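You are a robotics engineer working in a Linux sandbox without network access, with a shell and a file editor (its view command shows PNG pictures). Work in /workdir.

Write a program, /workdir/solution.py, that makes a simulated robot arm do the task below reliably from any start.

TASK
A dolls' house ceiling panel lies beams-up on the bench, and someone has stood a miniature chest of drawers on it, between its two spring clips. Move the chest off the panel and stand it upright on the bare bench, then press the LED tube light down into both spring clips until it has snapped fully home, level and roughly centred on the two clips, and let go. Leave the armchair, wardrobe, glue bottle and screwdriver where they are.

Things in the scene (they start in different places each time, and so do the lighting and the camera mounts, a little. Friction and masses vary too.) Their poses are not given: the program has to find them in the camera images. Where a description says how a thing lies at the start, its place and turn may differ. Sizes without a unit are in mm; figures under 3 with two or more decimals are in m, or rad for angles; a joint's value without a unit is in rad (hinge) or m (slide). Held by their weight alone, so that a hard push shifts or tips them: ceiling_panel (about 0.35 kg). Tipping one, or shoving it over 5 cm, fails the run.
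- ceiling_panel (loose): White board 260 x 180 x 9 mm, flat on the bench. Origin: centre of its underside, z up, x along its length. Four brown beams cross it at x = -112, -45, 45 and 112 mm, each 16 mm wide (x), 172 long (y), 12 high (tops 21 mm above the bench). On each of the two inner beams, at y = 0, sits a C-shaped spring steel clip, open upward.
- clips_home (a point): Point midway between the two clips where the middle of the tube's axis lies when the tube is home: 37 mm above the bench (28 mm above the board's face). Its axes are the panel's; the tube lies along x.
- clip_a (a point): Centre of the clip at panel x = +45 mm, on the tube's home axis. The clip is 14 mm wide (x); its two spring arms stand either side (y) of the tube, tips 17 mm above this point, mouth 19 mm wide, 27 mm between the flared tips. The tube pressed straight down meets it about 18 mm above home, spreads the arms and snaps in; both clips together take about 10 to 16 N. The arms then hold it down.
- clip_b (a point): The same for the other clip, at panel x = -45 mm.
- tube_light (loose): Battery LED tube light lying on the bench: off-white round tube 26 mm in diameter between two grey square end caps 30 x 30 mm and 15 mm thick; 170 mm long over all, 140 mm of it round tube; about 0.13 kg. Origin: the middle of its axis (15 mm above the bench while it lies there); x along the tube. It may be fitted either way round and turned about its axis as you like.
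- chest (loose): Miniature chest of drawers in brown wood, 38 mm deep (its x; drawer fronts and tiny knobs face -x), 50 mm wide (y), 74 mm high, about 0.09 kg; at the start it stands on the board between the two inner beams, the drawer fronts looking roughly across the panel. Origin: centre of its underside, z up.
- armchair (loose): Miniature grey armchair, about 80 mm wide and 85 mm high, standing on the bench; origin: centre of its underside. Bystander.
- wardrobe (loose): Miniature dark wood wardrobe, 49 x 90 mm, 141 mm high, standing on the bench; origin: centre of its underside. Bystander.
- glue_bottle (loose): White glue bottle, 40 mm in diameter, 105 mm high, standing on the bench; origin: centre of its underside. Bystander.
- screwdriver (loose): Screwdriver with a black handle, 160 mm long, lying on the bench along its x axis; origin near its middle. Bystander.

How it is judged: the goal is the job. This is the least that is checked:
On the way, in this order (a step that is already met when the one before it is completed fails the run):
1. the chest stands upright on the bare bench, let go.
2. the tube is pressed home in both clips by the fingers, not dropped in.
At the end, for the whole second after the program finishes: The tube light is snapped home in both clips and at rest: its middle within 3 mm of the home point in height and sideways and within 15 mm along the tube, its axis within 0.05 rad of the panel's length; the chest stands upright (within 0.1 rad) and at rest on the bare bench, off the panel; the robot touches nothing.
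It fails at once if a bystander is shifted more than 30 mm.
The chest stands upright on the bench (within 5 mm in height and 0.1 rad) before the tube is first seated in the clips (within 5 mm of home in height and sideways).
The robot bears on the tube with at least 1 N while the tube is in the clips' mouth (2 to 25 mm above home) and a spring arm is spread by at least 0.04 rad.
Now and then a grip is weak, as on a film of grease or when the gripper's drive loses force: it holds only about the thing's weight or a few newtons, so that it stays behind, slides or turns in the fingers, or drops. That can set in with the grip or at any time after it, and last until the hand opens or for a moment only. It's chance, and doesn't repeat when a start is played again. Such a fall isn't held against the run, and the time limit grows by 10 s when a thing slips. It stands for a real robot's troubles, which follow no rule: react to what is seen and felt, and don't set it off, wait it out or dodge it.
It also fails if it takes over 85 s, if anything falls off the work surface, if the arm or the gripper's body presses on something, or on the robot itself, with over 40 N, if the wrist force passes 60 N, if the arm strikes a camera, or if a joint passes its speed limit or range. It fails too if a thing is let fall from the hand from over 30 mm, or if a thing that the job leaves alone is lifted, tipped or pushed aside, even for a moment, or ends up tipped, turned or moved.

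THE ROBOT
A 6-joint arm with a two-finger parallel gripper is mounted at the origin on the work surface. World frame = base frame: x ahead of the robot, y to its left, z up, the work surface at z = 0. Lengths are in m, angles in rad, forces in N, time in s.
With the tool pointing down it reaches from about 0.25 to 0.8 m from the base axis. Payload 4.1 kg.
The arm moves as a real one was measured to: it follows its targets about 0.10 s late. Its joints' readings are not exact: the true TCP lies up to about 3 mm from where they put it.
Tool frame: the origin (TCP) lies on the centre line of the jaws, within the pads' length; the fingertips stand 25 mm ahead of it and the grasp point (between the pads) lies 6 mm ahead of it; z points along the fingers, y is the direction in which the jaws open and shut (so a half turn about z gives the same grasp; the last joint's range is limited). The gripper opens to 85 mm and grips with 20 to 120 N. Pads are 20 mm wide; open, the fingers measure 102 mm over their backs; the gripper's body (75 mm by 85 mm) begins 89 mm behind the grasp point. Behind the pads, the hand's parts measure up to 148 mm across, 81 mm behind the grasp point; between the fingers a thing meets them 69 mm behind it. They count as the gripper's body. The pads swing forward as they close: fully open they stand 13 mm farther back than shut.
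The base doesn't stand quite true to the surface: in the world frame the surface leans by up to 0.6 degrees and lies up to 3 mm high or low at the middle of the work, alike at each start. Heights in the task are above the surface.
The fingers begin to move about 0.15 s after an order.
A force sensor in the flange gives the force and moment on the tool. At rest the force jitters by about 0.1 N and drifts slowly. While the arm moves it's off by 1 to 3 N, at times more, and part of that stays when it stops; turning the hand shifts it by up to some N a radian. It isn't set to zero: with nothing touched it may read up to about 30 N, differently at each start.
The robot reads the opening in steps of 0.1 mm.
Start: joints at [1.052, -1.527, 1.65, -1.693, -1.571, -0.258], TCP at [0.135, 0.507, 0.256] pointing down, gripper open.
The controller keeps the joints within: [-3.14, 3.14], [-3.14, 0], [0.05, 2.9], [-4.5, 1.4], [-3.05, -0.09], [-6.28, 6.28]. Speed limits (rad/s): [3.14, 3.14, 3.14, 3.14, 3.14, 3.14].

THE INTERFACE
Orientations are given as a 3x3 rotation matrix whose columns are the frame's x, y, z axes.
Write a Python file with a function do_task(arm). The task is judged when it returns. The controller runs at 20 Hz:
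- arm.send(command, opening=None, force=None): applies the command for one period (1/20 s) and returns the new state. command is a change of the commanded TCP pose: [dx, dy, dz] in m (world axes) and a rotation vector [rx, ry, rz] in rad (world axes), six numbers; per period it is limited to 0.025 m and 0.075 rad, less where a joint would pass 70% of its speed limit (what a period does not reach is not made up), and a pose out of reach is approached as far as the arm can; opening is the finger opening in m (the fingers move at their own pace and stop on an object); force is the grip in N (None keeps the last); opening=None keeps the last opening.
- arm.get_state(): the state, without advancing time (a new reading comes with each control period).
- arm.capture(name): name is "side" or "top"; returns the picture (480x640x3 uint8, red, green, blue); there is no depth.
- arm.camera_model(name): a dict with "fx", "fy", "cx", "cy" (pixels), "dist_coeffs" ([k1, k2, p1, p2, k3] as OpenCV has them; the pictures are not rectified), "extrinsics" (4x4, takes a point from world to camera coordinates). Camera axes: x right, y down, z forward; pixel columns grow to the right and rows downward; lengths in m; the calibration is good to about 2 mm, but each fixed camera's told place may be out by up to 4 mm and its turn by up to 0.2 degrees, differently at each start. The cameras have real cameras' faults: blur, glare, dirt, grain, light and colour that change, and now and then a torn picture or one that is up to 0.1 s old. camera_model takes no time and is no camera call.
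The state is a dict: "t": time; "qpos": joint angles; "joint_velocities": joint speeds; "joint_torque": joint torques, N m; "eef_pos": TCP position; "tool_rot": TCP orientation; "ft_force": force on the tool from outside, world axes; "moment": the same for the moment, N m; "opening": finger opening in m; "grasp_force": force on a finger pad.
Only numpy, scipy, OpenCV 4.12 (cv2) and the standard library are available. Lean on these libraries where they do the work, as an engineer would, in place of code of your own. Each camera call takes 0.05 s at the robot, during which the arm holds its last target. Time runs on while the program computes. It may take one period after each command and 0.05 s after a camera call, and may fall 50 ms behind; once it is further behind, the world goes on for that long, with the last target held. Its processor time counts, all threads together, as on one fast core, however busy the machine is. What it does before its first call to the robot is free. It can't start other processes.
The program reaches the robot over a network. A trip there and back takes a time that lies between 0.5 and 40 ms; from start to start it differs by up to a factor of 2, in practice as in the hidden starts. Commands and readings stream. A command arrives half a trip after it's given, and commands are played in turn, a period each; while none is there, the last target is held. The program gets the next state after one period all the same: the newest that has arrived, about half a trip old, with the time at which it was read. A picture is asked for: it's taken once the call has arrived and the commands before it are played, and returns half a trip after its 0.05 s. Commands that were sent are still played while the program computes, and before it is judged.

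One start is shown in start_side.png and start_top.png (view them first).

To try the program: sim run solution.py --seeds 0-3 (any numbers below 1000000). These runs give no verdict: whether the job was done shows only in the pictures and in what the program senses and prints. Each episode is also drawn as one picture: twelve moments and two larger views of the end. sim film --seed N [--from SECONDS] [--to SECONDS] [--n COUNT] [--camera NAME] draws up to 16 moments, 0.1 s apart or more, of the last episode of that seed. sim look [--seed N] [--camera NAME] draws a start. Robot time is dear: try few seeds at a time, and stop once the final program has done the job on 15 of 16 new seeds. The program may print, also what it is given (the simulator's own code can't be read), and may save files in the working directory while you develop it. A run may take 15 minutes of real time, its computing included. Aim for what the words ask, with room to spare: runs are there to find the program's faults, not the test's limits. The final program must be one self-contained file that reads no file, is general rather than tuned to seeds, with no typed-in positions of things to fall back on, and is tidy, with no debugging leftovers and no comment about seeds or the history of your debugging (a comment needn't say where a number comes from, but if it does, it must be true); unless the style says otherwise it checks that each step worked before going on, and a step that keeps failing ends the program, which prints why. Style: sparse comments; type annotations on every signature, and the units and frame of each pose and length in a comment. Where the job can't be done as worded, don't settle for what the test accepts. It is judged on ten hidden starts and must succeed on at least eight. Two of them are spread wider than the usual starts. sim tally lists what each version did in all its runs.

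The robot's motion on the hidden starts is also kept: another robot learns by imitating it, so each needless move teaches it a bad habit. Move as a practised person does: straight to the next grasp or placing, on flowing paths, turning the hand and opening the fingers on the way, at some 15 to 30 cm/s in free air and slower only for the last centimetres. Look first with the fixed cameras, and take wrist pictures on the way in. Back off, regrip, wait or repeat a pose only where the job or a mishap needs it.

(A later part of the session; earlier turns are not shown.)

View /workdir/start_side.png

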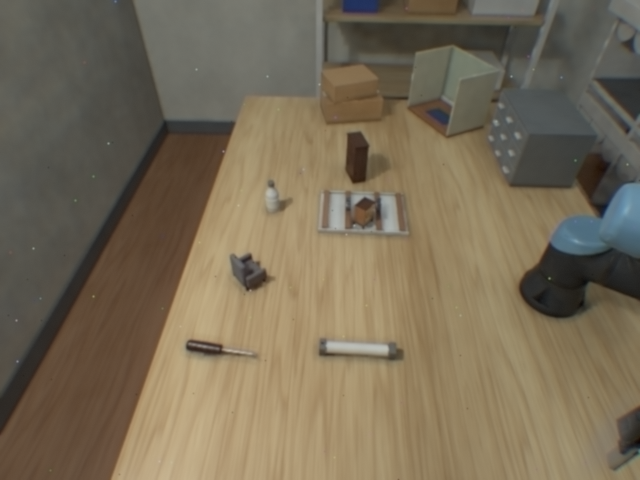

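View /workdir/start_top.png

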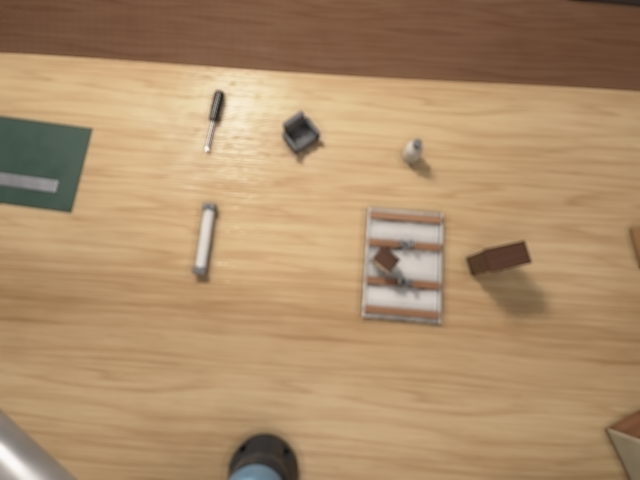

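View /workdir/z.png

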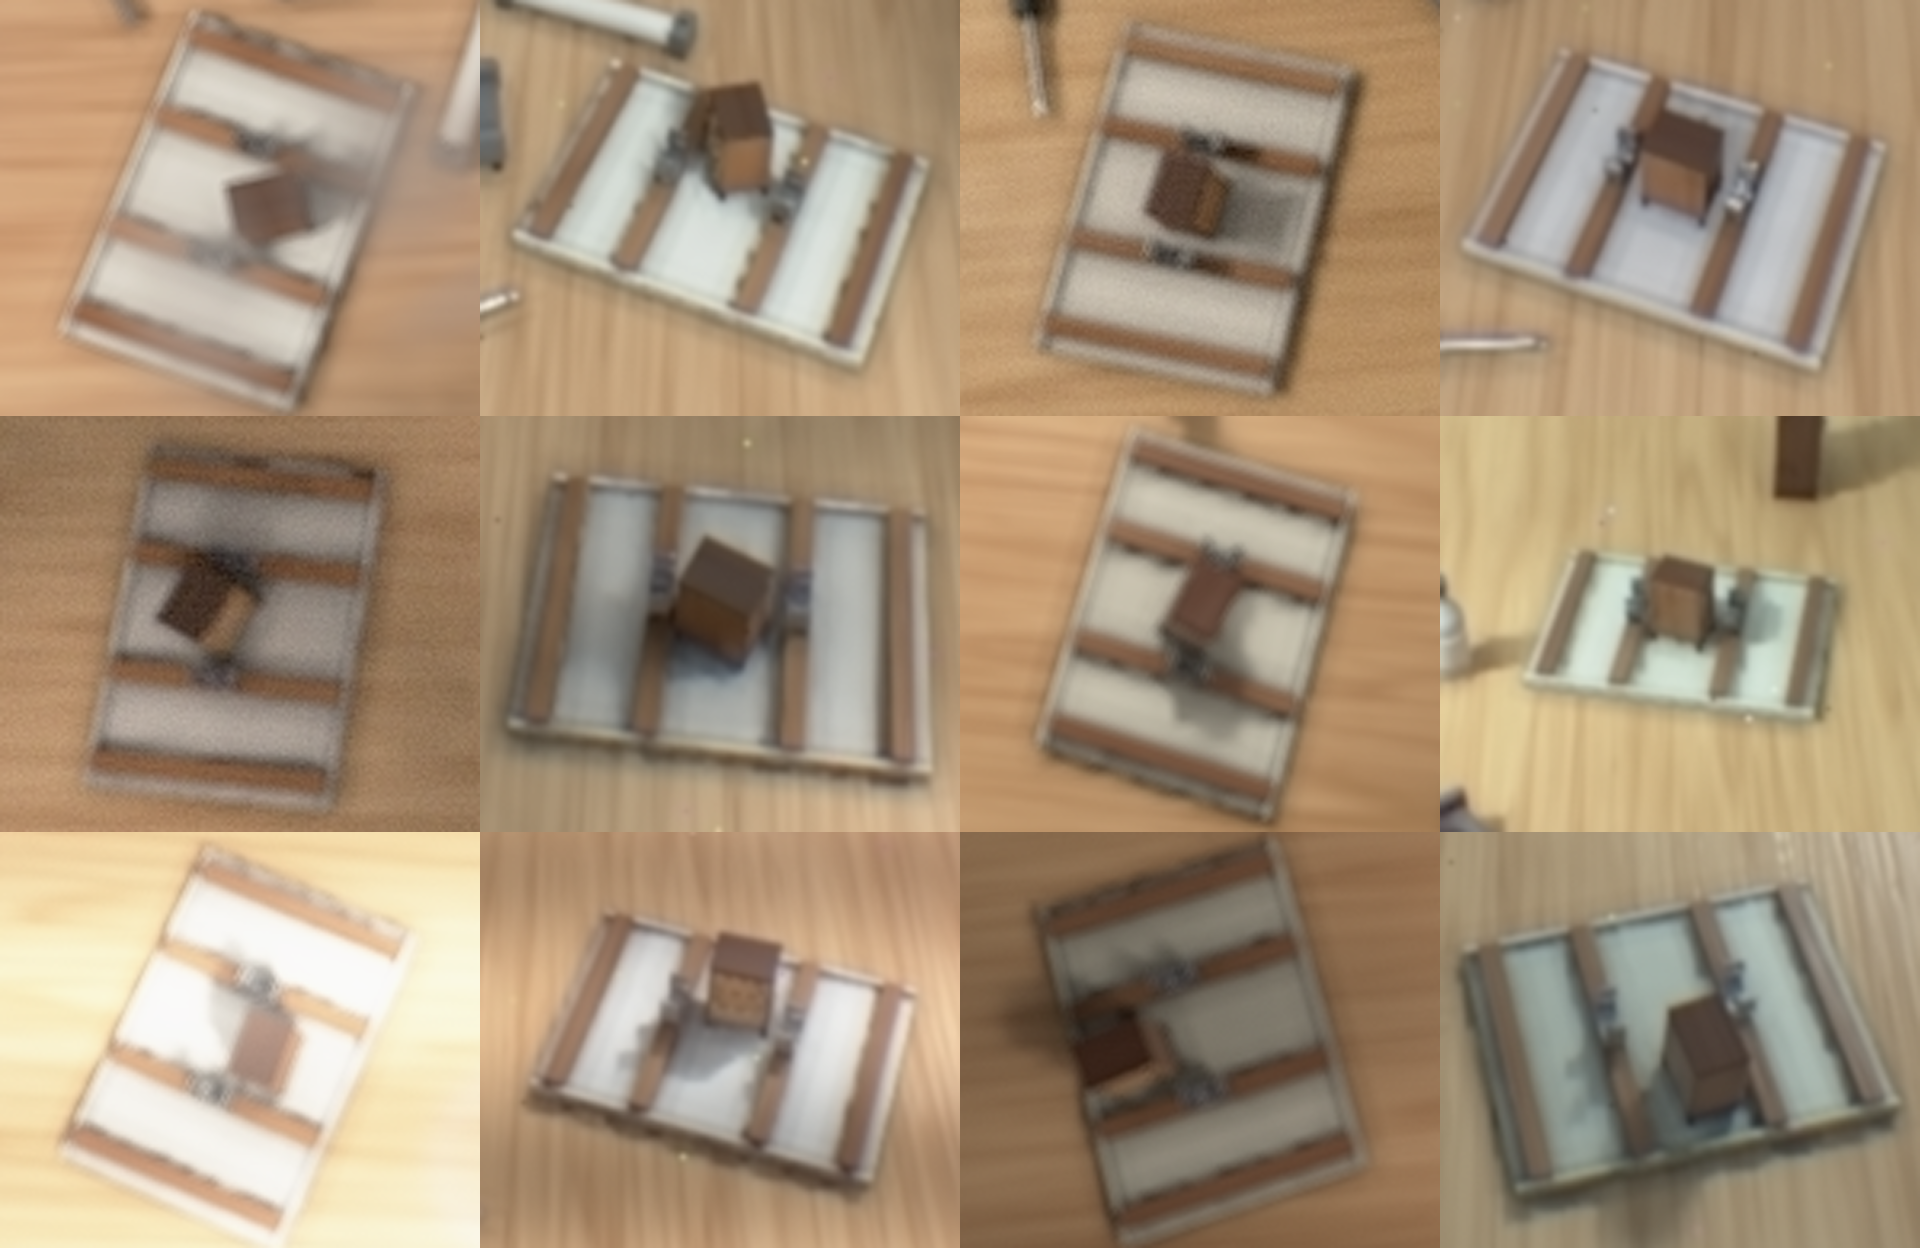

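```bash
cd /workdir; cat > probe.py <<'E'
import numpy as np, pickle, os
from scipy.spatial.transform import Rotation as R
def do_task(arm):
    s=arm.get_state(); p=s['eef_pos'].copy(); log=[]
    def step(d,**k):
        nonlocal s,p
        s=arm.send(np.r_[d,0,0,0],**k); p=p+d; log.append((p.copy(),s)); return s
    def go(q,v=0.3):
        a=p.copy(); n=int(np.linalg.norm(q-a)/v*1.5*20)+4
        for i in range(1,n+1):
            u=i/n; step(a+(q-a)*(3*u*u-2*u**3)-p,opening=0.0,force=40)
    for xy in [(0.36,0.33),(0.68,0.12),(0.62,0.0),(0.36,0.0),(0.38,-0.33)]:
        go(np.r_[xy,0.10]); go(np.r_[xy,0.036])
        for i in range(5): step(np.zeros(3))
        f0=s['ft_force'].copy(); tr=[]
        for i in range(60):
            step(np.array([0,0,-0.0004])); f=s['ft_force']-f0; tr.append((round(p[2]*1e3,1),round(s['eef_pos'][2]*1e3,2),round(f[2],1)))
            if f[2]>4: break
        for i in range(5):
            step(np.zeros(3)); f=s['ft_force']-f0; tr.append((round(p[2]*1e3,1),round(s['eef_pos'][2]*1e3,2),round(f[2],1)))
        print(xy,f0.round(1),(s['eef_pos']-p).round(4),[tuple(map(float,t)) for t in tr[-10:]])
        go(np.r_[xy,0.10])
    pickle.dump(log,open('/workdir/data/probe.pkl','wb'))
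E
sim run probe.py --seeds 7;  python3 - <<'E'
import pickle,numpy as np
L=pickle.load(open('/workdir/data/probe.pkl','rb'))
for p,s in L[:130:2]: print(round(s['t'],3),p.round(3),((s['eef_pos']-p)*1e3).round(1),s['ft_force'].round(1),s['opening'],round(s['grasp_force'],1))
E
```

```text
seed 7: ran (26.31 s)
  peaks (forces smoothed over 0.04 s; joint_speed as a share of its limit): {'wrist_N': 45.25, 'joint_speed': 0.24}
  printed:
    (0.36, 0.33) [ 1.3 -4.6  1.3] [0.0002 0.     0.0008] [(20.8, 21.66, -0.9), (20.4, 21.25, -0.7), (20.0, 20.85, -0.3), (19.6, 20.45, -0.5), (19.2, 20.08, 8.4), (19.2, 19.99, 20.6), (19.2, 19.97, 23.5), (19.2, 19.97, 24.0), (19.2, 19.97, 23.7), (19.2, 19.98, 23.7)]
    (0.68, 0.12) [ 1.6 -5.   0.7] [ 0.0001 -0.      0.0008] [(22.0, 22.85, 0.1), (21.6, 22.45, -0.1), (21.2, 22.06, -0.1), (20.8, 21.65, -0.1), (20.4, 21.31, 5.3), (20.4, 21.25, 10.5), (20.4, 21.23, 11.7), (20.4, 21.23, 11.5), (20.4, 21.23, 11.3), (20.4, 21.23, 11.6)]
    (0.62, 0.0) [ 1.3 -4.2  0.9] [ 0.0002 -0.      0.001 ] [(22.8, 23.65, -0.2), (22.4, 23.26, -0.1), (22.0, 22.85, -0.4), (21.6, 22.46, 0.1), (21.2, 22.29, 9.9), (21.2, 22.22, 16.1), (21.2, 22.21, 17.6), (21.2, 22.22, 17.6), (21.2, 22.21, 17.6), (21.2, 22.22, 17.4)]
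    (0.36, 0.0) [ 1.4 -4.7  0.9] [ 0.0003 -0.0001  0.0008] [(23.2, 24.06, -1.0), (22.8, 23.65, 0.2), (22.4, 23.26, -0.3), (22.0, 22.86, 0.1), (21.6, 22.52, 13.5), (21.6, 22.4, 33.4), (21.6, 22.37, 40.9), (21.6, 22.37, 41.7), (21.6, 22.37, 41.2), (21.6, 22.37, 41.1)]
    (0.38, -0.33) [ 1.4 -4.6  0.9] [ 0.0001 -0.0001  0.0008] [(26.4, 27.26, -0.6), (26.0, 26.86, -0.6), (25.6, 26.46, -0.2), (25.2, 26.05, -0.3), (24.8, 25.75, 10.4), (24.8, 25.66, 20.4), (24.8, 25.63, 23.6), (24.8, 25.63, 23.2), (24.8, 25.63, 23.2), (24.8, 25.64, 23.2)]
seed 7 drawn, picture: /workdir/pics/film_13_7.png
1 run
0.042 [0.136 0.507 0.256] [-0.5  0.4  0.4] [ 1.5 -4.7  0.6] 0.08544 0.0
0.142 [0.14  0.504 0.253] [-3.6  2.9  2.5] [ 1.2 -4.4  0.8] 0.08544 0.0
0.242 [0.147 0.498 0.248] [-7.2  5.8  5.1] [ 1.4 -4.7  0.8] 0.07452 0.0
0.342 [0.158 0.49  0.241] [-10.5   8.4   7.4] [ 1.3 -4.5  0.3] 0.05952 0.0
0.442 [0.17  0.48  0.232] [-13.2  10.6   9.3] [ 0.9 -5.4  0.6] 0.044520000000000004 0.0
0.542 [0.185 0.468 0.221] [-15.5  12.4  10.9] [ 0.8 -5.4 -0.1] 0.02952 0.0
0.642 [0.202 0.455 0.21 ] [-17.3  13.9  12.1] [ 0.6 -3.7 -0.4] 0.01452 0.0
0.742 [0.22  0.441 0.197] [-18.6  14.9  13. ] [-0.2 -4.3  0.4] 0.0006000000000000001 0.0
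0.842 [0.238 0.426 0.185] [-19.4  15.6  13.6] [ 1.  -4.7  1. ] 0.0 0.0
0.942 [0.257 0.411 0.172] [-19.7  15.9  13.8] [ 1.2 -4.8  2.1] 0.0 0.0
1.042 [0.276 0.397 0.159] [-19.5  15.7  13.7] [ 0.7 -4.7 -0.2] 0.0 0.0
1.142 [0.293 0.383 0.146] [-18.9  15.2  13.2] [ 1.8 -4.3 -0. ] 0.0 0.0
1.242 [0.31  0.37  0.135] [-17.8  14.3  12.4] [ 1.7 -4.6  0.6] 0.0 0.0
1.342 [0.325 0.358 0.124] [-16.1  13.   11.3] [ 0.4 -4.4  0.9] 0.0 0.0
1.442 [0.338 0.347 0.115] [-14.   11.2   9.8] [ 2.5 -4.8  0.6] 0.0 0.0
1.542 [0.348 0.339 0.108] [-11.5   9.1   8. ] [ 1.3 -6.3  1.2] 0.0 0.0
1.642 [0.356 0.333 0.103] [-8.4  6.6  5.8] [ 0.4 -4.7  0.7] 0.0 0.0
1.742 [0.359 0.33  0.1  ] [-4.8  3.7  3.3] [ 1.5 -5.5  1.9] 0.0 0.0
1.842 [0.36  0.33  0.098] [-1.2  0.9  2.5] [ 1.2 -5.4  0.6] 0.0 0.0
1.942 [0.36  0.33  0.086] [ 0.   0.2 11.1] [ 2.3 -4.1  0.6] 0.0 0.0
2.042 [0.36  0.33  0.068] [ 0.3  0.2 18.3] [ 2.8 -4.6  0.5] 0.0 0.0
2.142 [0.36 0.33 0.05] [ 0.2  0.1 19.3] [ 1.6 -5.7 -0.2] 0.0 0.0
2.242 [0.36  0.33  0.038] [ 0.   0.  13.7] [ 0.1 -4.2  0.1] 0.0 0.0
2.342 [0.36  0.33  0.036] [-0.2 -0.1  3.6] [ 1.3 -4.4 -0.4] 0.0 0.0
2.442 [0.36  0.33  0.036] [-0.2 -0.1  0.3] [ 1.4 -4.5  0.8] 0.0 0.0
2.542 [0.36  0.33  0.036] [-0.1 -0.  -0. ] [ 1.3 -4.6  1.3] 0.0 0.0
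2.642 [0.36  0.33  0.035] [0.  0.  0.7] [ 1.4 -4.4  0.6] 0.0 0.0
2.742 [0.36  0.33  0.034] [0.  0.  0.8] [ 2.3 -4.4  0.9] 0.0 0.0
2.842 [0.36  0.33  0.034] [0.  0.  0.9] [ 1.6 -4.8  0.8] 0.0 0.0
2.942 [0.36  0.33  0.033] [-0.  -0.   0.9] [ 1.5 -4.8  0.7] 0.0 0.0
3.042 [0.36  0.33  0.032] [-0.   0.   0.9] [ 1.7 -4.7  0.9] 0.0 0.0
3.142 [0.36  0.33  0.031] [-0.  -0.   0.9] [ 1.7 -4.6  0.4] 0.0 0.0
3.242 [0.36 0.33 0.03] [-0.   0.   0.9] [ 1.6 -5.2  0.8] 0.0 0.0
3.342 [0.36 0.33 0.03] [-0.   0.   0.9] [ 1.6 -4.8  0.3] 0.0 0.0
3.442 [0.36  0.33  0.029] [0.  0.  0.9] [ 1.3 -4.6  1.1] 0.0 0.0
3.542 [0.36  0.33  0.028] [0.  0.  0.9] [ 1.3 -4.7  1.2] 0.0 0.0
3.642 [0.36  0.33  0.027] [-0.   0.   0.9] [ 1.  -4.3  0.5] 0.0 0.0
3.742 [0.36  0.33  0.026] [-0.   0.   0.9] [ 0.8 -4.6  0.5] 0.0 0.0
3.842 [0.36  0.33  0.026] [-0.   0.   0.9] [ 1.3 -5.   0.6] 0.0 0.0
3.942 [0.36  0.33  0.025] [0.  0.  0.9] [ 1.4 -4.8  1. ] 0.0 0.0
4.042 [0.36  0.33  0.024] [-0.   0.   0.9] [ 1.6 -4.4  0.2] 0.0 0.0
4.142 [0.36  0.33  0.023] [-0.   0.   0.9] [ 1.2 -5.   0.8] 0.0 0.0
4.242 [0.36  0.33  0.022] [-0.   0.   0.9] [ 1.2 -5.4  0.7] 0.0 0.0
4.342 [0.36  0.33  0.022] [-0.   0.   0.9] [ 1.1 -5.1  0.7] 0.0 0.0
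4.442 [0.36  0.33  0.021] [0.  0.  0.9] [ 2.  -5.   0.4] 0.0 0.0
4.542 [0.36 0.33 0.02] [-0.   0.   0.9] [ 1.1 -4.9  1. ] 0.0 0.0
4.642 [0.36  0.33  0.019] [0.  0.  0.9] [-1.1 -6.2  9.7] -0.0 4.4
4.742 [0.36  0.33  0.019] [0.1 0.  0.8] [ -7.9 -10.4  24.8] 0.0 12.0
4.842 [0.36  0.33  0.019] [0.1 0.  0.8] [ -8.2 -10.7  25. ] 0.0 12.0
4.942 [0.36  0.33  0.021] [ 0.1  0.  -0.8] [ -7.9 -10.3  23.8] 0.0 11.4
5.042 [0.36  0.33  0.032] [ -0.2  -0.1 -10. ] [ 1.6 -4.3 -0.6] 0.0 0.0
5.142 [0.36 0.33 0.05] [ -0.2  -0.1 -17.9] [ 1.4 -5.3 -1. ] 0.0 0.0
5.242 [0.36 0.33 0.07] [ -0.1  -0.  -21. ] [ 2.  -4.5 -0. ] 0.0 0.0
5.342 [0.36  0.33  0.087] [  0.1   0.1 -19.3] [ 1.8 -6.4 -0.7] 0.0 0.0
5.442 [0.36  0.33  0.098] [  0.2   0.1 -12.8] [ 1.4 -4.6  0.9] 0.0 0.0
5.542 [0.361 0.33  0.1  ] [-0.2  0.5 -3.2] [ 1.  -4.4  1.2] 0.0 0.0
5.642 [0.365 0.327 0.1  ] [-3.6  2.6 -0.2] [ 1.1 -4.7  0. ] 0.0 0.0
5.742 [0.373 0.322 0.1  ] [-7.7  5.1  0. ] [ 0.4 -4.4  0.6] 0.0 0.0
5.842 [0.384 0.314 0.1  ] [-11.3   7.5   0. ] [-0.1 -5.1  1.4] 0.0 0.0
5.942 [0.398 0.305 0.1  ] [-14.5   9.6   0. ] [-0.2 -5.  -0.8] 0.0 0.0
6.042 [0.414 0.294 0.1  ] [-17.2  11.4   0. ] [ 1.1 -3.7  0.2] 0.0 0.0
6.142 [0.433 0.282 0.1  ] [-19.5  12.9   0.1] [-0.7 -4.7  0.3] 0.0 0.0
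6.242 [0.453 0.269 0.1  ] [-21.3  14.2   0.1] [-0.1 -3.2  1. ] 0.0 0.0
6.342 [0.475 0.255 0.1  ] [-22.7  15.1   0.1] [ 0.4 -3.7  1.1] 0.0 0.0
6.442 [0.497 0.24  0.1  ] [-23.6  15.8   0.1] [ 1.7 -3.6  0.8] 0.0 0.0
```

```bash
cd /workdir; cat > vis.py <<'E'
from __future__ import annotations

from dataclasses import dataclass
from typing import Any, Callable, Sequence

import cv2
import numpy as np
from scipy.optimize import least_squares
from scipy.spatial.transform import Rotation

cv2.setNumThreads(1)

Array = np.ndarray
Face = tuple[Array, int]  # convex outline (n x 3, m) and its colour class

# Bench frame: the world frame, leaned and lowered onto the work surface as found by touch.
BENCH_ROT = Rotation.from_rotvec([-0.0087, 0.0005, 0.0])  # rad, bench to world
BENCH_ORIGIN = np.array([0.0, 0.0, -0.002])  # m, world frame

# Sizes in m, in each thing's own frame.
PANEL = np.array([0.260, 0.180, 0.009])
BEAM_X = (-0.112, -0.045, 0.045, 0.112)
CHEST = np.array([0.038, 0.050, 0.074])
TUBE_LENGTH, TUBE_RADIUS, CAP = 0.170, 0.013, 0.030
HOME_Z, CLIP_TOP = 0.037, 0.054

# Searched part of the bench, m, bench frame.
MAP_LOW, MAP_HIGH, CELL = np.array([0.12, -0.66]), np.array([0.96, 0.56]), 0.004


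@dataclass
class Pose:
    pos: Array  # m, bench frame
    rot: Rotation  # thing to bench frame

    @staticmethod
    def flat(x: float, y: float, z: float, yaw: float) -> Pose:
        return Pose(np.array([x, y, z]), Rotation.from_rotvec([0.0, 0.0, yaw]))

    @property
    def yaw(self) -> float:
        x = self.rot.apply([1.0, 0.0, 0.0])
        return float(np.arctan2(x[1], x[0]))

    def apply(self, points: Array) -> Array:
        return points @ self.rot.as_matrix().T + self.pos

    def local(self, points: Array) -> Array:
        return (points - self.pos) @ self.rot.as_matrix()


class View:
    """One camera's picture as two channels: log brightness and log red/blue."""

    def __init__(self, model: dict[str, Any], pictures: Sequence[Array], blur: float) -> None:
        self.matrix = np.array([[model["fx"], 0, model["cx"]], [0, model["fy"], model["cy"]], [0, 0, 1.0]])
        self.dist = np.asarray(model["dist_coeffs"], float)
        extrinsics = np.asarray(model["extrinsics"], float)
        self.rot = extrinsics[:3, :3] @ BENCH_ROT.as_matrix()
        self.trans = extrinsics[:3, :3] @ BENCH_ORIGIN + extrinsics[:3, 3]  # m, camera frame
        self.blur = blur  # pixels
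        a, b, c = pictures
        median = np.maximum(np.minimum(a, b), np.minimum(np.maximum(a, b), c))
        log = cv2.log(cv2.GaussianBlur(median.astype(np.float32), (0, 0), 0.7) + 15.0)
        self.image = cv2.transform(log, np.array([[0.2, 0.2, 0.2], [1.0, 0.0, -1.0]]))

    @property
    def eye(self) -> Array:
        return -self.rot.T @ self.trans  # m, bench frame

    def project(self, points: Array) -> Array:
        seen = points @ self.rot.T + self.trans
        return cv2.projectPoints(seen, np.zeros(3), np.zeros(3), self.matrix, self.dist)[0][:, 0]

    def plan(self, height: float, image: Array | None = None) -> Array:
        """The picture laid on the level at height (m, bench frame); rows run along x."""
        to_bench = np.array([[0, CELL, MAP_LOW[0]], [CELL, 0, MAP_LOW[1]], [0, 0, height]])
        to_camera = self.rot @ to_bench + np.outer(self.trans, [0, 0, 1])
        rows, cols = np.round((MAP_HIGH - MAP_LOW) / CELL).astype(int)
        maps = cv2.initUndistortRectifyMap(self.matrix, self.dist, np.linalg.inv(to_camera), np.eye(3),
                                           (cols, rows), cv2.CV_32FC1)
        return cv2.remap(self.image if image is None else image, *maps, cv2.INTER_LINEAR, borderMode=cv2.BORDER_REPLICATE)


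BENCH, BOARD, BEAM, BEAM_SIDE, STEEL, GLASS, GREY, GREY_SIDE, LID, FRONT, FLANK, UNDERSIDE = range(12)
CORNERS = np.array([[x, y, z] for x in (-0.5, 0.5) for y in (-0.5, 0.5) for z in (-0.5, 0.5)])
SIDES = ((0, 1, 3, 2), (4, 5, 7, 6), (0, 1, 5, 4), (2, 3, 7, 6), (0, 2, 6, 4), (1, 3, 7, 5))


def box(view: View, pose: Pose, centre: Sequence[float], size: Sequence[float], classes: Sequence[int]) -> list[Face]:
    """Visible faces; centre and size in m in pose's frame, classes for -x, +x, -y, +y, -z, +z."""
    corners = pose.apply(CORNERS * size + centre)
    eye = pose.local(view.eye) - centre
    return [(corners[list(side)], classes[i]) for i, side in enumerate(SIDES)
            if eye[i // 2] * (1 if i % 2 else -1) > size[i // 2] / 2]


def panel_faces(view: View, pose: Pose) -> list[Face]:
    faces = box(view, pose, (0, 0, PANEL[2] / 2), PANEL, [BOARD] * 6)
    for x in BEAM_X:
        faces += box(view, pose, (x, 0, 0.015), (0.016, 0.172, 0.012), [BEAM_SIDE] * 5 + [BEAM])
    for x in BEAM_X[1:3]:
        faces += box(view, pose, (x, 0, 0.035), (0.014, 0.030, 0.028), [STEEL] * 6)
    return faces


def chest_faces(view: View, pose: Pose) -> list[Face]:
    """pose is that of the chest's middle; its legs are left out."""
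    return box(view, pose, (0, 0, 0.003), CHEST - [0, 0, 0.006], [FRONT, FRONT, FLANK, FLANK, UNDERSIDE, LID])


def tube_faces(view: View, pose: Pose) -> list[Face]:
    eye = pose.local(view.eye)
    near = np.copysign(TUBE_LENGTH / 2 - CAP / 4, eye[0])
    caps = [box(view, pose, (x, 0, 0), (CAP / 2, CAP, CAP), [GREY_SIDE] * 5 + [GREY]) for x in (-near, near)]
    angles = np.linspace(0, 2 * np.pi, 12, endpoint=False)
    barrel = np.array([[x, TUBE_RADIUS * np.cos(a), TUBE_RADIUS * np.sin(a)] for x in (-0.07, 0.07) for a in angles])
    return caps[0] + [(pose.apply(barrel), GLASS)] + caps[1]


class Patch:
    """The pixels around a thing, compared with a drawing whose colours are fitted to them."""

    FINE = 4

    def __init__(self, view: View, around: list[Face], margin: int, behind: Sequence[Face] = ()) -> None:
        self.view = view
        outline = view.project(np.vstack([points for points, _ in around]))
        size = np.array(view.image.shape[1::-1])
        self.low = np.clip(outline.min(0).astype(int) - margin, 0, size - 8)
        high = np.clip(outline.max(0).astype(int) + margin + 1, self.low + 8, size)
        self.size = tuple(int(n) for n in high - self.low)
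        mask = np.zeros(self.size[::-1], np.uint8)
        hull = cv2.convexHull(np.round(outline - self.low).astype(np.int32))
        cv2.polylines(cv2.fillConvexPoly(mask, hull, 1), [hull], True, 1, 2 * margin)
        self.mask = np.flatnonzero(mask)
        self.pixels = view.image[self.low[1]:high[1], self.low[0]:high[0]].reshape(-1, 2)[self.mask].astype(float)
        self.backdrop = self.draw(np.zeros(np.array(mask.shape) * self.FINE, np.uint8), behind)
        self.classes = sorted({BENCH} | {c for _, c in behind})

    def draw(self, labels: Array, faces: Sequence[Face]) -> Array:
        if faces:
            outline = self.view.project(np.vstack([points for points, _ in faces]))
            outline = np.round(((outline - self.low + 0.5) * self.FINE - 0.5) * 16).astype(np.int32)
            start = 0
            for points, colour in faces:
                cv2.fillConvexPoly(labels, cv2.convexHull(outline[start:start + len(points)]), colour, shift=4)
                start += len(points)
        return labels

    def misfit(self, faces: Sequence[Face]) -> Array:
        labels = self.draw(self.backdrop.copy(), faces)
        shares = []
        for colour in set(self.classes) | {c for _, c in faces}:
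            share = cv2.resize(cv2.compare(labels, colour, cv2.CMP_EQ), self.size, interpolation=cv2.INTER_AREA)
            shares.append(cv2.GaussianBlur(share.astype(np.float32), (0, 0), self.view.blur).ravel()[self.mask])
        basis = np.array(shares, float) / 255
        mean = self.pixels.mean(0)
        colours = np.linalg.solve(basis @ basis.T + 0.5 * np.eye(len(basis)), basis @ (self.pixels - mean))
        return (self.pixels - mean - basis.T @ colours).ravel()


def fit(patches: Sequence[Patch], faces: Callable[[View, Pose], list[Face]], pose: Pose,
        steps: Array, rounds: int = 8) -> tuple[Pose, float]:
    """Refines pose along steps (rows: m and rad, bench frame); also gives the log of the misfit left."""
    def moved(amounts: Array) -> Pose:
        change = amounts @ steps
        return Pose(pose.pos + change[:3], Rotation.from_rotvec(change[3:]) * pose.rot)

    scales = [np.linalg.norm(p.misfit(faces(p.view, pose))) + 1e-9 for p in patches]

    def misfit(amounts: Array) -> Array:
        trial = moved(amounts)
        return np.concatenate([p.misfit(faces(p.view, trial)) / s for p, s in zip(patches, scales)])

    def slope(amounts: Array) -> Array:
        return np.array([misfit(amounts + d / 2) - misfit(amounts - d / 2) for d in np.eye(len(steps))]).T

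    amounts = least_squares(misfit, np.zeros(len(steps)), slope, x_scale=3.0, ftol=2e-3, max_nfev=rounds).x
    best = moved(amounts)
    return best, float(np.mean([np.log(np.mean(p.misfit(faces(p.view, best)) ** 2) + 1e-9) for p in patches]))


def flat_steps(turn: float) -> Array:
    return np.diag([0.002, 0.002, 0.0, 0.0, 0.0, turn])[[0, 1, 5]]


def stencil(rectangles: Sequence[tuple[float, float, float, float]], yaw: float, reach: float) -> Array:
    """Plan-view pattern of (x of middle, length, width, value) rectangles, m in the thing's frame."""
    n = int(reach / CELL)
    gx, gy = np.mgrid[-n:n + 1, -n:n + 1] * CELL
    x, y = gx * np.cos(yaw) + gy * np.sin(yaw), gy * np.cos(yaw) - gx * np.sin(yaw)
    pattern = np.zeros(x.shape, np.float32)
    for middle, length, width, value in rectangles:
        inside = np.clip((length / 2 - abs(x - middle)) / CELL + 0.5, 0, 1) * np.clip((width / 2 - abs(y)) / CELL + 0.5, 0, 1)
        pattern += (inside * (value - pattern)).astype(np.float32)
    return pattern


def cell_centres() -> Array:
    rows, cols = np.round((MAP_HIGH - MAP_LOW) / CELL).astype(int)
    return np.dstack([np.mgrid[:rows, :cols].transpose(1, 2, 0) * CELL + MAP_LOW, np.zeros((rows, cols))])


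CELLS = cell_centres()  # m, bench frame


def search(score: Callable[[float], Array], height: float, turns: int) -> tuple[Pose, float]:
    best = (-np.inf, 0.0, (0, 0))
    for yaw in np.linspace(-np.pi / 2, np.pi / 2, turns, endpoint=False):
        _, peak, _, (col, row) = cv2.minMaxLoc(score(yaw))
        best = max(best, (peak, yaw, (row, col)))
    return Pose.flat(*CELLS[best[2]][:2], height, best[1]), best[0]


def correlate(image: Array, pattern: Array) -> Array:
    return cv2.filter2D(image, -1, pattern, borderType=cv2.BORDER_REPLICATE)


def find_panel(views: Sequence[View]) -> list[Pose]:
    redness = sum(v.plan(0.014)[..., 1] for v in views)
    layout = [(0, 0.3, 0.22, 1.0), (0, *PANEL[:2], -1.0)] + [(x, 0.016, 0.172, 2.0) for x in BEAM_X]

    def score(yaw: float) -> Array:
        pattern, support = stencil(layout, yaw, 0.19), stencil(layout[:1], yaw, 0.19)
        pattern -= support * pattern.sum() / support.sum()
        return correlate(redness, pattern / np.abs(pattern).sum())

    rough, strength = search(score, 0.0, 30)
    print('panel',strength, rough.pos, rough.yaw)
    out=[]
    for v in views:
        out.append(fit([Patch(v, panel_faces(v, rough), 6)], panel_faces, rough, flat_steps(0.02)))
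    return out
E
cat > t1.py <<'E'
import pickle,time,sys
from vis import *
for k in range(12):
    d=pickle.load(open(f'data/s{k:02d}.pkl','rb'))
    t=time.process_time()
    V=[View(d['cam'][n],d[n][:3],b) for n,b in(('top',1.5),('side',1.1))]
    o=find_panel(V)
    print(k,[(p.pos.round(4),round(p.yaw,3),round(c,2)) for p,c in o],((o[0][0].pos-o[1][0].pos)*1e3).round(1),round(o[0][0].yaw-o[1][0].yaw,4),round(time.process_time()-t,2))
E
OMP_NUM_THREADS=1 python3 t1.py
```

```text
panel 0.20087088644504547 [0.532 0.1   0.   ] -0.3141592653589793
0 [(array([0.536, 0.102, 0.   ]), -0.366, -4.95), (array([0.5292, 0.0991, 0.    ]), -0.363, -4.44)] [6.8 2.9 0. ] -0.0026 0.56
panel 0.22125941514968872 [ 0.568 -0.184  0.   ] 0.3141592653589793
1 [(array([ 0.5684, -0.1868,  0.    ]), 0.34, -5.3), (array([ 0.5739, -0.1926,  0.    ]), 0.348, -4.7)] [-5.5  5.8  0. ] -0.0077 0.48
panel 0.24967709183692932 [0.588 0.184 0.   ] -0.3141592653589793
2 [(array([0.5876, 0.1852, 0.    ]), -0.302, -4.39), (array([0.5876, 0.1841, 0.    ]), -0.304, -4.54)] [-0.  1.  0.] 0.0029 0.46
panel 0.2098589539527893 [ 0.544 -0.168  0.   ] 0.10471975511965971
3 [(array([ 0.5452, -0.1698,  0.    ]), 0.072, -4.74), (array([ 0.5447, -0.1696,  0.    ]), 0.067, -4.59)] [ 0.5 -0.1  0. ] 0.0049 0.37
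panel 0.23190894722938538 [0.564 0.104 0.   ] -0.3141592653589793
4 [(array([0.5648, 0.1046, 0.    ]), -0.31, -4.95), (array([0.5654, 0.1015, 0.    ]), -0.308, -4.22)] [-0.6  3.1  0. ] -0.0014 0.49
panel 0.17887209355831146 [ 0.412 -0.264  0.   ] -0.2094395102393196
5 [(array([ 0.4119, -0.2645,  0.    ]), -0.16, -4.94), (array([ 0.4153, -0.2631,  0.    ]), -0.155, -4.72)] [-3.4 -1.4  0. ] -0.005 0.37
panel 0.23048986494541168 [0.528 0.264 0.   ] -0.10471975511965993
6 [(array([0.5261, 0.2643, 0.    ]), -0.087, -4.71), (array([0.5291, 0.2604, 0.    ]), -0.092, -4.09)] [-3.   3.9  0. ] 0.0053 0.49
panel 0.20290610194206238 [ 0.548 -0.26   0.   ] -0.2094395102393196
7 [(array([ 0.5477, -0.2622,  0.    ]), -0.199, -4.79), (array([ 0.5482, -0.2618,  0.    ]), -0.213, -4.42)] [-0.5 -0.5  0. ] 0.0144 0.4
panel 0.20293471217155457 [0.496 0.236 0.   ] 0.20943951023931937
8 [(array([0.4955, 0.2415, 0.    ]), 0.218, -4.49), (array([0.4948, 0.2339, 0.    ]), 0.216, -4.29)] [0.7 7.6 0. ] 0.0016 0.6
panel 0.1851847767829895 [ 0.612 -0.256  0.   ] 0.20943951023931937
9 [(array([ 0.6116, -0.2581,  0.    ]), 0.209, -5.04), (array([ 0.6119, -0.2494,  0.    ]), 0.223, -4.6)] [-0.3 -8.7  0. ] -0.014 0.66
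panel 0.23280437290668488 [0.492 0.06  0.   ] -0.2094395102393196
10 [(array([0.4915, 0.058 , 0.    ]), -0.262, -4.95), (array([0.4889, 0.057 , 0.    ]), -0.254, -5.07)] [2.6 0.9 0. ] -0.0074 0.6
panel 0.18255622684955597 [0.472 0.076 0.   ] -0.3141592653589793
11 [(array([0.4686, 0.0753, 0.    ]), -0.349, -5.47), (array([0.4746, 0.0676, 0.    ]), -0.346, -4.31)] [-6.   7.6  0. ] -0.0032 0.5
```

```bash
cd /workdir; python3 - <<'E'
s=open('vis.py').read()
s=s[:s.index("def find_panel")]
s+='''def find_panel(views: Sequence[View]) -> Pose | None:
    redness = sum(v.plan(0.014)[..., 1] for v in views)
    layout = [(0, 0.3, 0.22, 1.0), (0, *PANEL[:2], -1.0)] + [(x, 0.016, 0.172, 2.0) for x in BEAM_X]

    def score(yaw: float) -> Array:
        pattern, support = stencil(layout, yaw, 0.19), stencil(layout[:1], yaw, 0.19)
        pattern -= support * pattern.sum() / support.sum()
        return correlate(redness, pattern / np.abs(pattern).sum())

    rough, strength = search(score, 0.0, 24)
    if strength < 0.06:
        return None
    top, side = (fit([Patch(v, panel_faces(v, rough), 6)], panel_faces, rough, flat_steps(0.02))[0] for v in views)
    pos = top.pos + np.array([0.5, 0.35, 0.0]) * (side.pos - top.pos)
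    for view, own in zip(views, (top, side)):
        view.trans = view.trans + view.rot @ (own.pos - pos)
    return Pose(pos, Rotation.concatenate([top.rot, side.rot]).mean([0.65, 0.35]))


def on_panel(panel: Pose, points: Array, margin: float) -> Array:
    return np.all(np.abs(panel.local(points)[..., :2]) < PANEL[:2] / 2 + margin, axis=-1)


def find_tube(views: Sequence[View], panel: Pose) -> Pose | None:
    plans = [v.plan(0.018) for v in views]
    covered = on_panel(panel, CELLS, 0.005)

    def score(yaw: float) -> Array:
        def mean(*rectangles: tuple[float, float, float, float]) -> Array:
            pattern = stencil(rectangles, yaw, 0.11)
            return pattern / pattern.sum()
        barrel = mean((0, 0.134, 0.018, 1))
        caps = mean((-0.078, 0.014, 0.024, 1), (0.078, 0.014, 0.024, 1))
        ring = mean((0, 0.21, 0.065, 1), (0, 0.18, 0.040, 0))
        each = [correlate(p[..., 0], barrel - caps) + correlate(p[..., 1], ring - 0.7 * barrel - 0.3 * caps) for p in plans]
        return np.where(covered, -1.0, np.minimum(*each) + 0.5 * sum(each))

    rough, strength = search(score, CAP / 2, 24)
    patches = [Patch(v, tube_faces(v, rough), 6, panel_faces(v, panel)) for v in views]
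    r = fit(patches, tube_faces, rough, flat_steps(0.03))
    print('tube', round(strength,2), rough.pos, rough.yaw, r[0].pos, r[0].yaw, r[1])
    return r[0]


def find_chest(views: Sequence[View], panel: Pose) -> Pose | None:
    middle = PANEL[2] + CHEST[2] / 2
    bay = np.all(np.abs(panel.local(CELLS)[..., :2]) < [0.022, 0.08], axis=-1)
    darkness = 0
    for v in views:
        for height in (0.03, 0.055, 0.08):
            darkness = darkness + cv2.GaussianBlur(v.plan(height) @ np.array([-0.7, 1], np.float32), (0, 0), 2.5)
    rough = CELLS[bay][np.argmax(darkness[bay])]
    patches = [Patch(v, chest_faces(v, Pose.flat(*rough[:2], middle, 0)), 10, panel_faces(v, panel)) for v in views]
    fits = [fit(patches, chest_faces, Pose.flat(*rough[:2], middle, panel.yaw + np.pi / 2 + t), flat_steps(0.1)) for t in (-0.5,0,0.5,1.05,1.57,2.1)]
    print('chest', panel.local(rough).round(3), [(round((p.yaw - panel.yaw)%np.pi-np.pi/2,2), round(c,2)) for p,c in fits])
    best = min(fits, key=lambda f: f[1])[0]
    print(panel.local(best.pos).round(4))
    return best
'''
open('vis.py','w').write(s)
E
cat > t1.py <<'E'
import pickle,time,sys
from vis import *
def crop(v,im,faces,half,z):
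    c=v.project(np.vstack([f for f,_ in faces])).mean(0).astype(int); lo=np.clip(c-half,0,np.array([640,480])-2*half)
    o=cv2.resize(im[lo[1]:lo[1]+2*half,lo[0]:lo[0]+2*half,::-1],None,fx=z,fy=z,interpolation=cv2.INTER_CUBIC)
    for f,_ in faces: cv2.polylines(o,[cv2.convexHull(((v.project(f)-lo+.5)*z-.5).round().astype(np.int32))],True,(0,255,0),1)
    return o
rows=[]
for k in range(12):
    d=pickle.load(open(f'data/s{k:02d}.pkl','rb'))
    t=[time.process_time()]
    V=[View(d['cam'][n],d[n][:3],b) for n,b in(('top',1.5),('side',1.1))]
    p=find_panel(V);t.append(time.process_time());tu=find_tube(V,p);t.append(time.process_time());c=find_chest(V,p);t.append(time.process_time())
    print(k,np.diff(t).round(2))
    r=[]
    for v,n in zip(V,('top','side')):
        im=np.mean(d[n],0).astype(np.uint8)
        r+=[crop(v,im,chest_faces(v,c),30,4),crop(v,im,tube_faces(v,tu),48,2.5)]
    rows.append(np.hstack(r))
cv2.imwrite('z.png',np.vstack([np.hstack(rows[i:i+2]) for i in range(0,12,2)]))
E
OMP_NUM_THREADS=1 python3 t1.py
```

View /workdir/z.png

```text
tube 0.98 [ 0.644 -0.08   0.015] -0.39269908169872414 [ 0.64007963 -0.07911703  0.015     ] -0.3306894994243216 -5.807231020841223
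chest [ 0.002 -0.03   0.   ] [(-0.95, -5.41), (0.04, -5.1), (0.35, -5.08), (0.65, -4.98), (-1.07, -5.39), (-0.97, -5.42)]
[ 0.0044 -0.03    0.046 ]
0 [0.54 0.83 0.85]
tube 1.19 [0.404 0.196 0.015] -0.39269908169872414 [0.40474988 0.19816701 0.015     ] -0.33941459079860886 -5.348430237330126
chest [ 0.002 -0.008  0.   ] [(-0.21, -6.11), (-0.17, -6.11), (-0.15, -6.11), (1.06, -5.64), (1.52, -5.7), (-0.76, -5.64)]
[ 0.0023 -0.0049  0.046 ]
1 [0.51 0.88 0.7 ]
tube 1.15 [ 0.54  -0.176  0.015] -1.5707963267948963 [ 0.53929011 -0.17381059  0.015     ] -1.6023649478956319 -6.156384009316463
chest [ 0.002 -0.005  0.   ] [(-0.06, -5.09), (-0.03, -5.09), (0.05, -5.06), (0.57, -4.76), (1.53, -4.83), (-0.66, -4.77)]
[-0.0001 -0.0032  0.046 ]
2 [0.46 0.7  0.84]
tube 1.13 [0.564 0.18  0.015] 0.5235987755982987 [0.56423232 0.17923985 0.015     ] 0.5735592392767266 -5.648755686859204
chest [0.003 0.005 0.   ] [(-0.54, -5.11), (0.0, -5.2), (0.3, -5.22), (1.49, -5.26), (-1.45, -5.37), (-1.42, -5.37)]
[0.0026 0.0083 0.046 ]
3 [0.37 0.71 0.55]
tube 1.11 [ 0.528 -0.184  0.015] -0.6544984694978736 [ 0.52334827 -0.18427205  0.015     ] -0.6578949868229467 -5.0939128598188645
chest [ 0.011 -0.013  0.   ] [(-0.12, -5.15), (-0.04, -5.16), (0.09, -5.16), (1.48, -5.33), (1.47, -5.32), (1.48, -5.33)]
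[ 0.0061 -0.0186  0.046 ]
4 [0.49 0.79 0.82]
tube 0.9 [0.492 0.096 0.015] 0.2617993877991494 [0.4927066  0.09403705 0.015     ] 0.3238911071129235 -5.910437209612861
chest [ 0.002 -0.024  0.   ] [(-0.19, -5.21), (-0.16, -5.22), (-0.18, -5.22), (1.06, -4.82), (1.44, -4.81), (-0.23, -5.21)]
[ 0.0002 -0.0222  0.046 ]
5 [0.33 0.76 0.64]
tube 1.14 [ 0.652 -0.24   0.015] -1.4398966328953218 [ 0.65229469 -0.23988199  0.015     ] -1.4921018591476427 -5.490212393576261
chest [0.015 0.018 0.   ] [(-0.45, -4.71), (-0.26, -4.67), (0.17, -4.46), (0.82, -4.32), (1.37, -4.31), (-0.45, -4.66)]
[0.0061 0.011  0.046 ]
6 [0.52 0.74 1.02]
tube 1.32 [0.408 0.264 0.015] -1.4398966328953218 [0.40590103 0.26359202 0.015     ] -1.401065423060364 -4.9886955546048135
chest [0.012 0.004 0.   ] [(-0.14, -5.34), (-0.16, -5.38), (-0.13, -5.37), (1.11, -4.79), (1.4, -4.94), (-0.7, -4.97)]
[-0.0014  0.0053  0.046 ]
7 [0.34 0.69 0.86]
tube 1.05 [ 0.44  -0.116  0.015] 1.308996938995747 [ 0.4420042  -0.11344578  0.015     ] 1.279358209260095 -5.888576991151806
chest [-0.003  0.055  0.   ] [(-0.31, -4.78), (0.19, -4.87), (0.31, -4.86), (1.0, -4.68), (-1.5, -4.98), (-1.49, -4.98)]
[-0.0048  0.0506  0.046 ]
8 [0.54 0.79 1.02]
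tube 0.92 [0.884 0.292 0.015] 0.392699081698724 [0.88312247 0.28982427 0.015     ] 0.395487081696345 -4.034172501539693
chest [0.006 0.01  0.   ] [(0.07, -6.01), (0.08, -6.01), (0.1, -6.01), (0.98, -5.37), (-1.39, -5.36), (-1.16, -5.37)]
[0.0071 0.0138 0.046 ]
9 [0.45 0.76 0.56]
tube 1.14 [ 0.46  -0.268  0.015] 1.4398966328953215 [ 0.45934322 -0.26695738  0.015     ] 1.3974353519648366 -6.077434251073412
chest [-0.002 -0.031  0.   ] [(-0.57, -5.54), (0.04, -5.63), (0.22, -5.61), (1.09, -5.34), (-1.35, -5.7), (-1.23, -5.71)]
[-0.0024 -0.034   0.046 ]
10 [0.42 0.67 0.63]
tube 0.72 [ 0.38  -0.256  0.015] 1.308996938995747 [ 0.37953793 -0.25269999  0.015     ] 1.272006611226169 -5.729047964318259
chest [ 0.001 -0.026  0.   ] [(0.08, -5.89), (0.11, -5.88), (0.11, -5.88), (0.26, -5.81), (1.56, -5.52), (-1.17, -5.5)]
[-0.0028 -0.0247  0.046 ]
11 [0.48 0.7  0.76]
```

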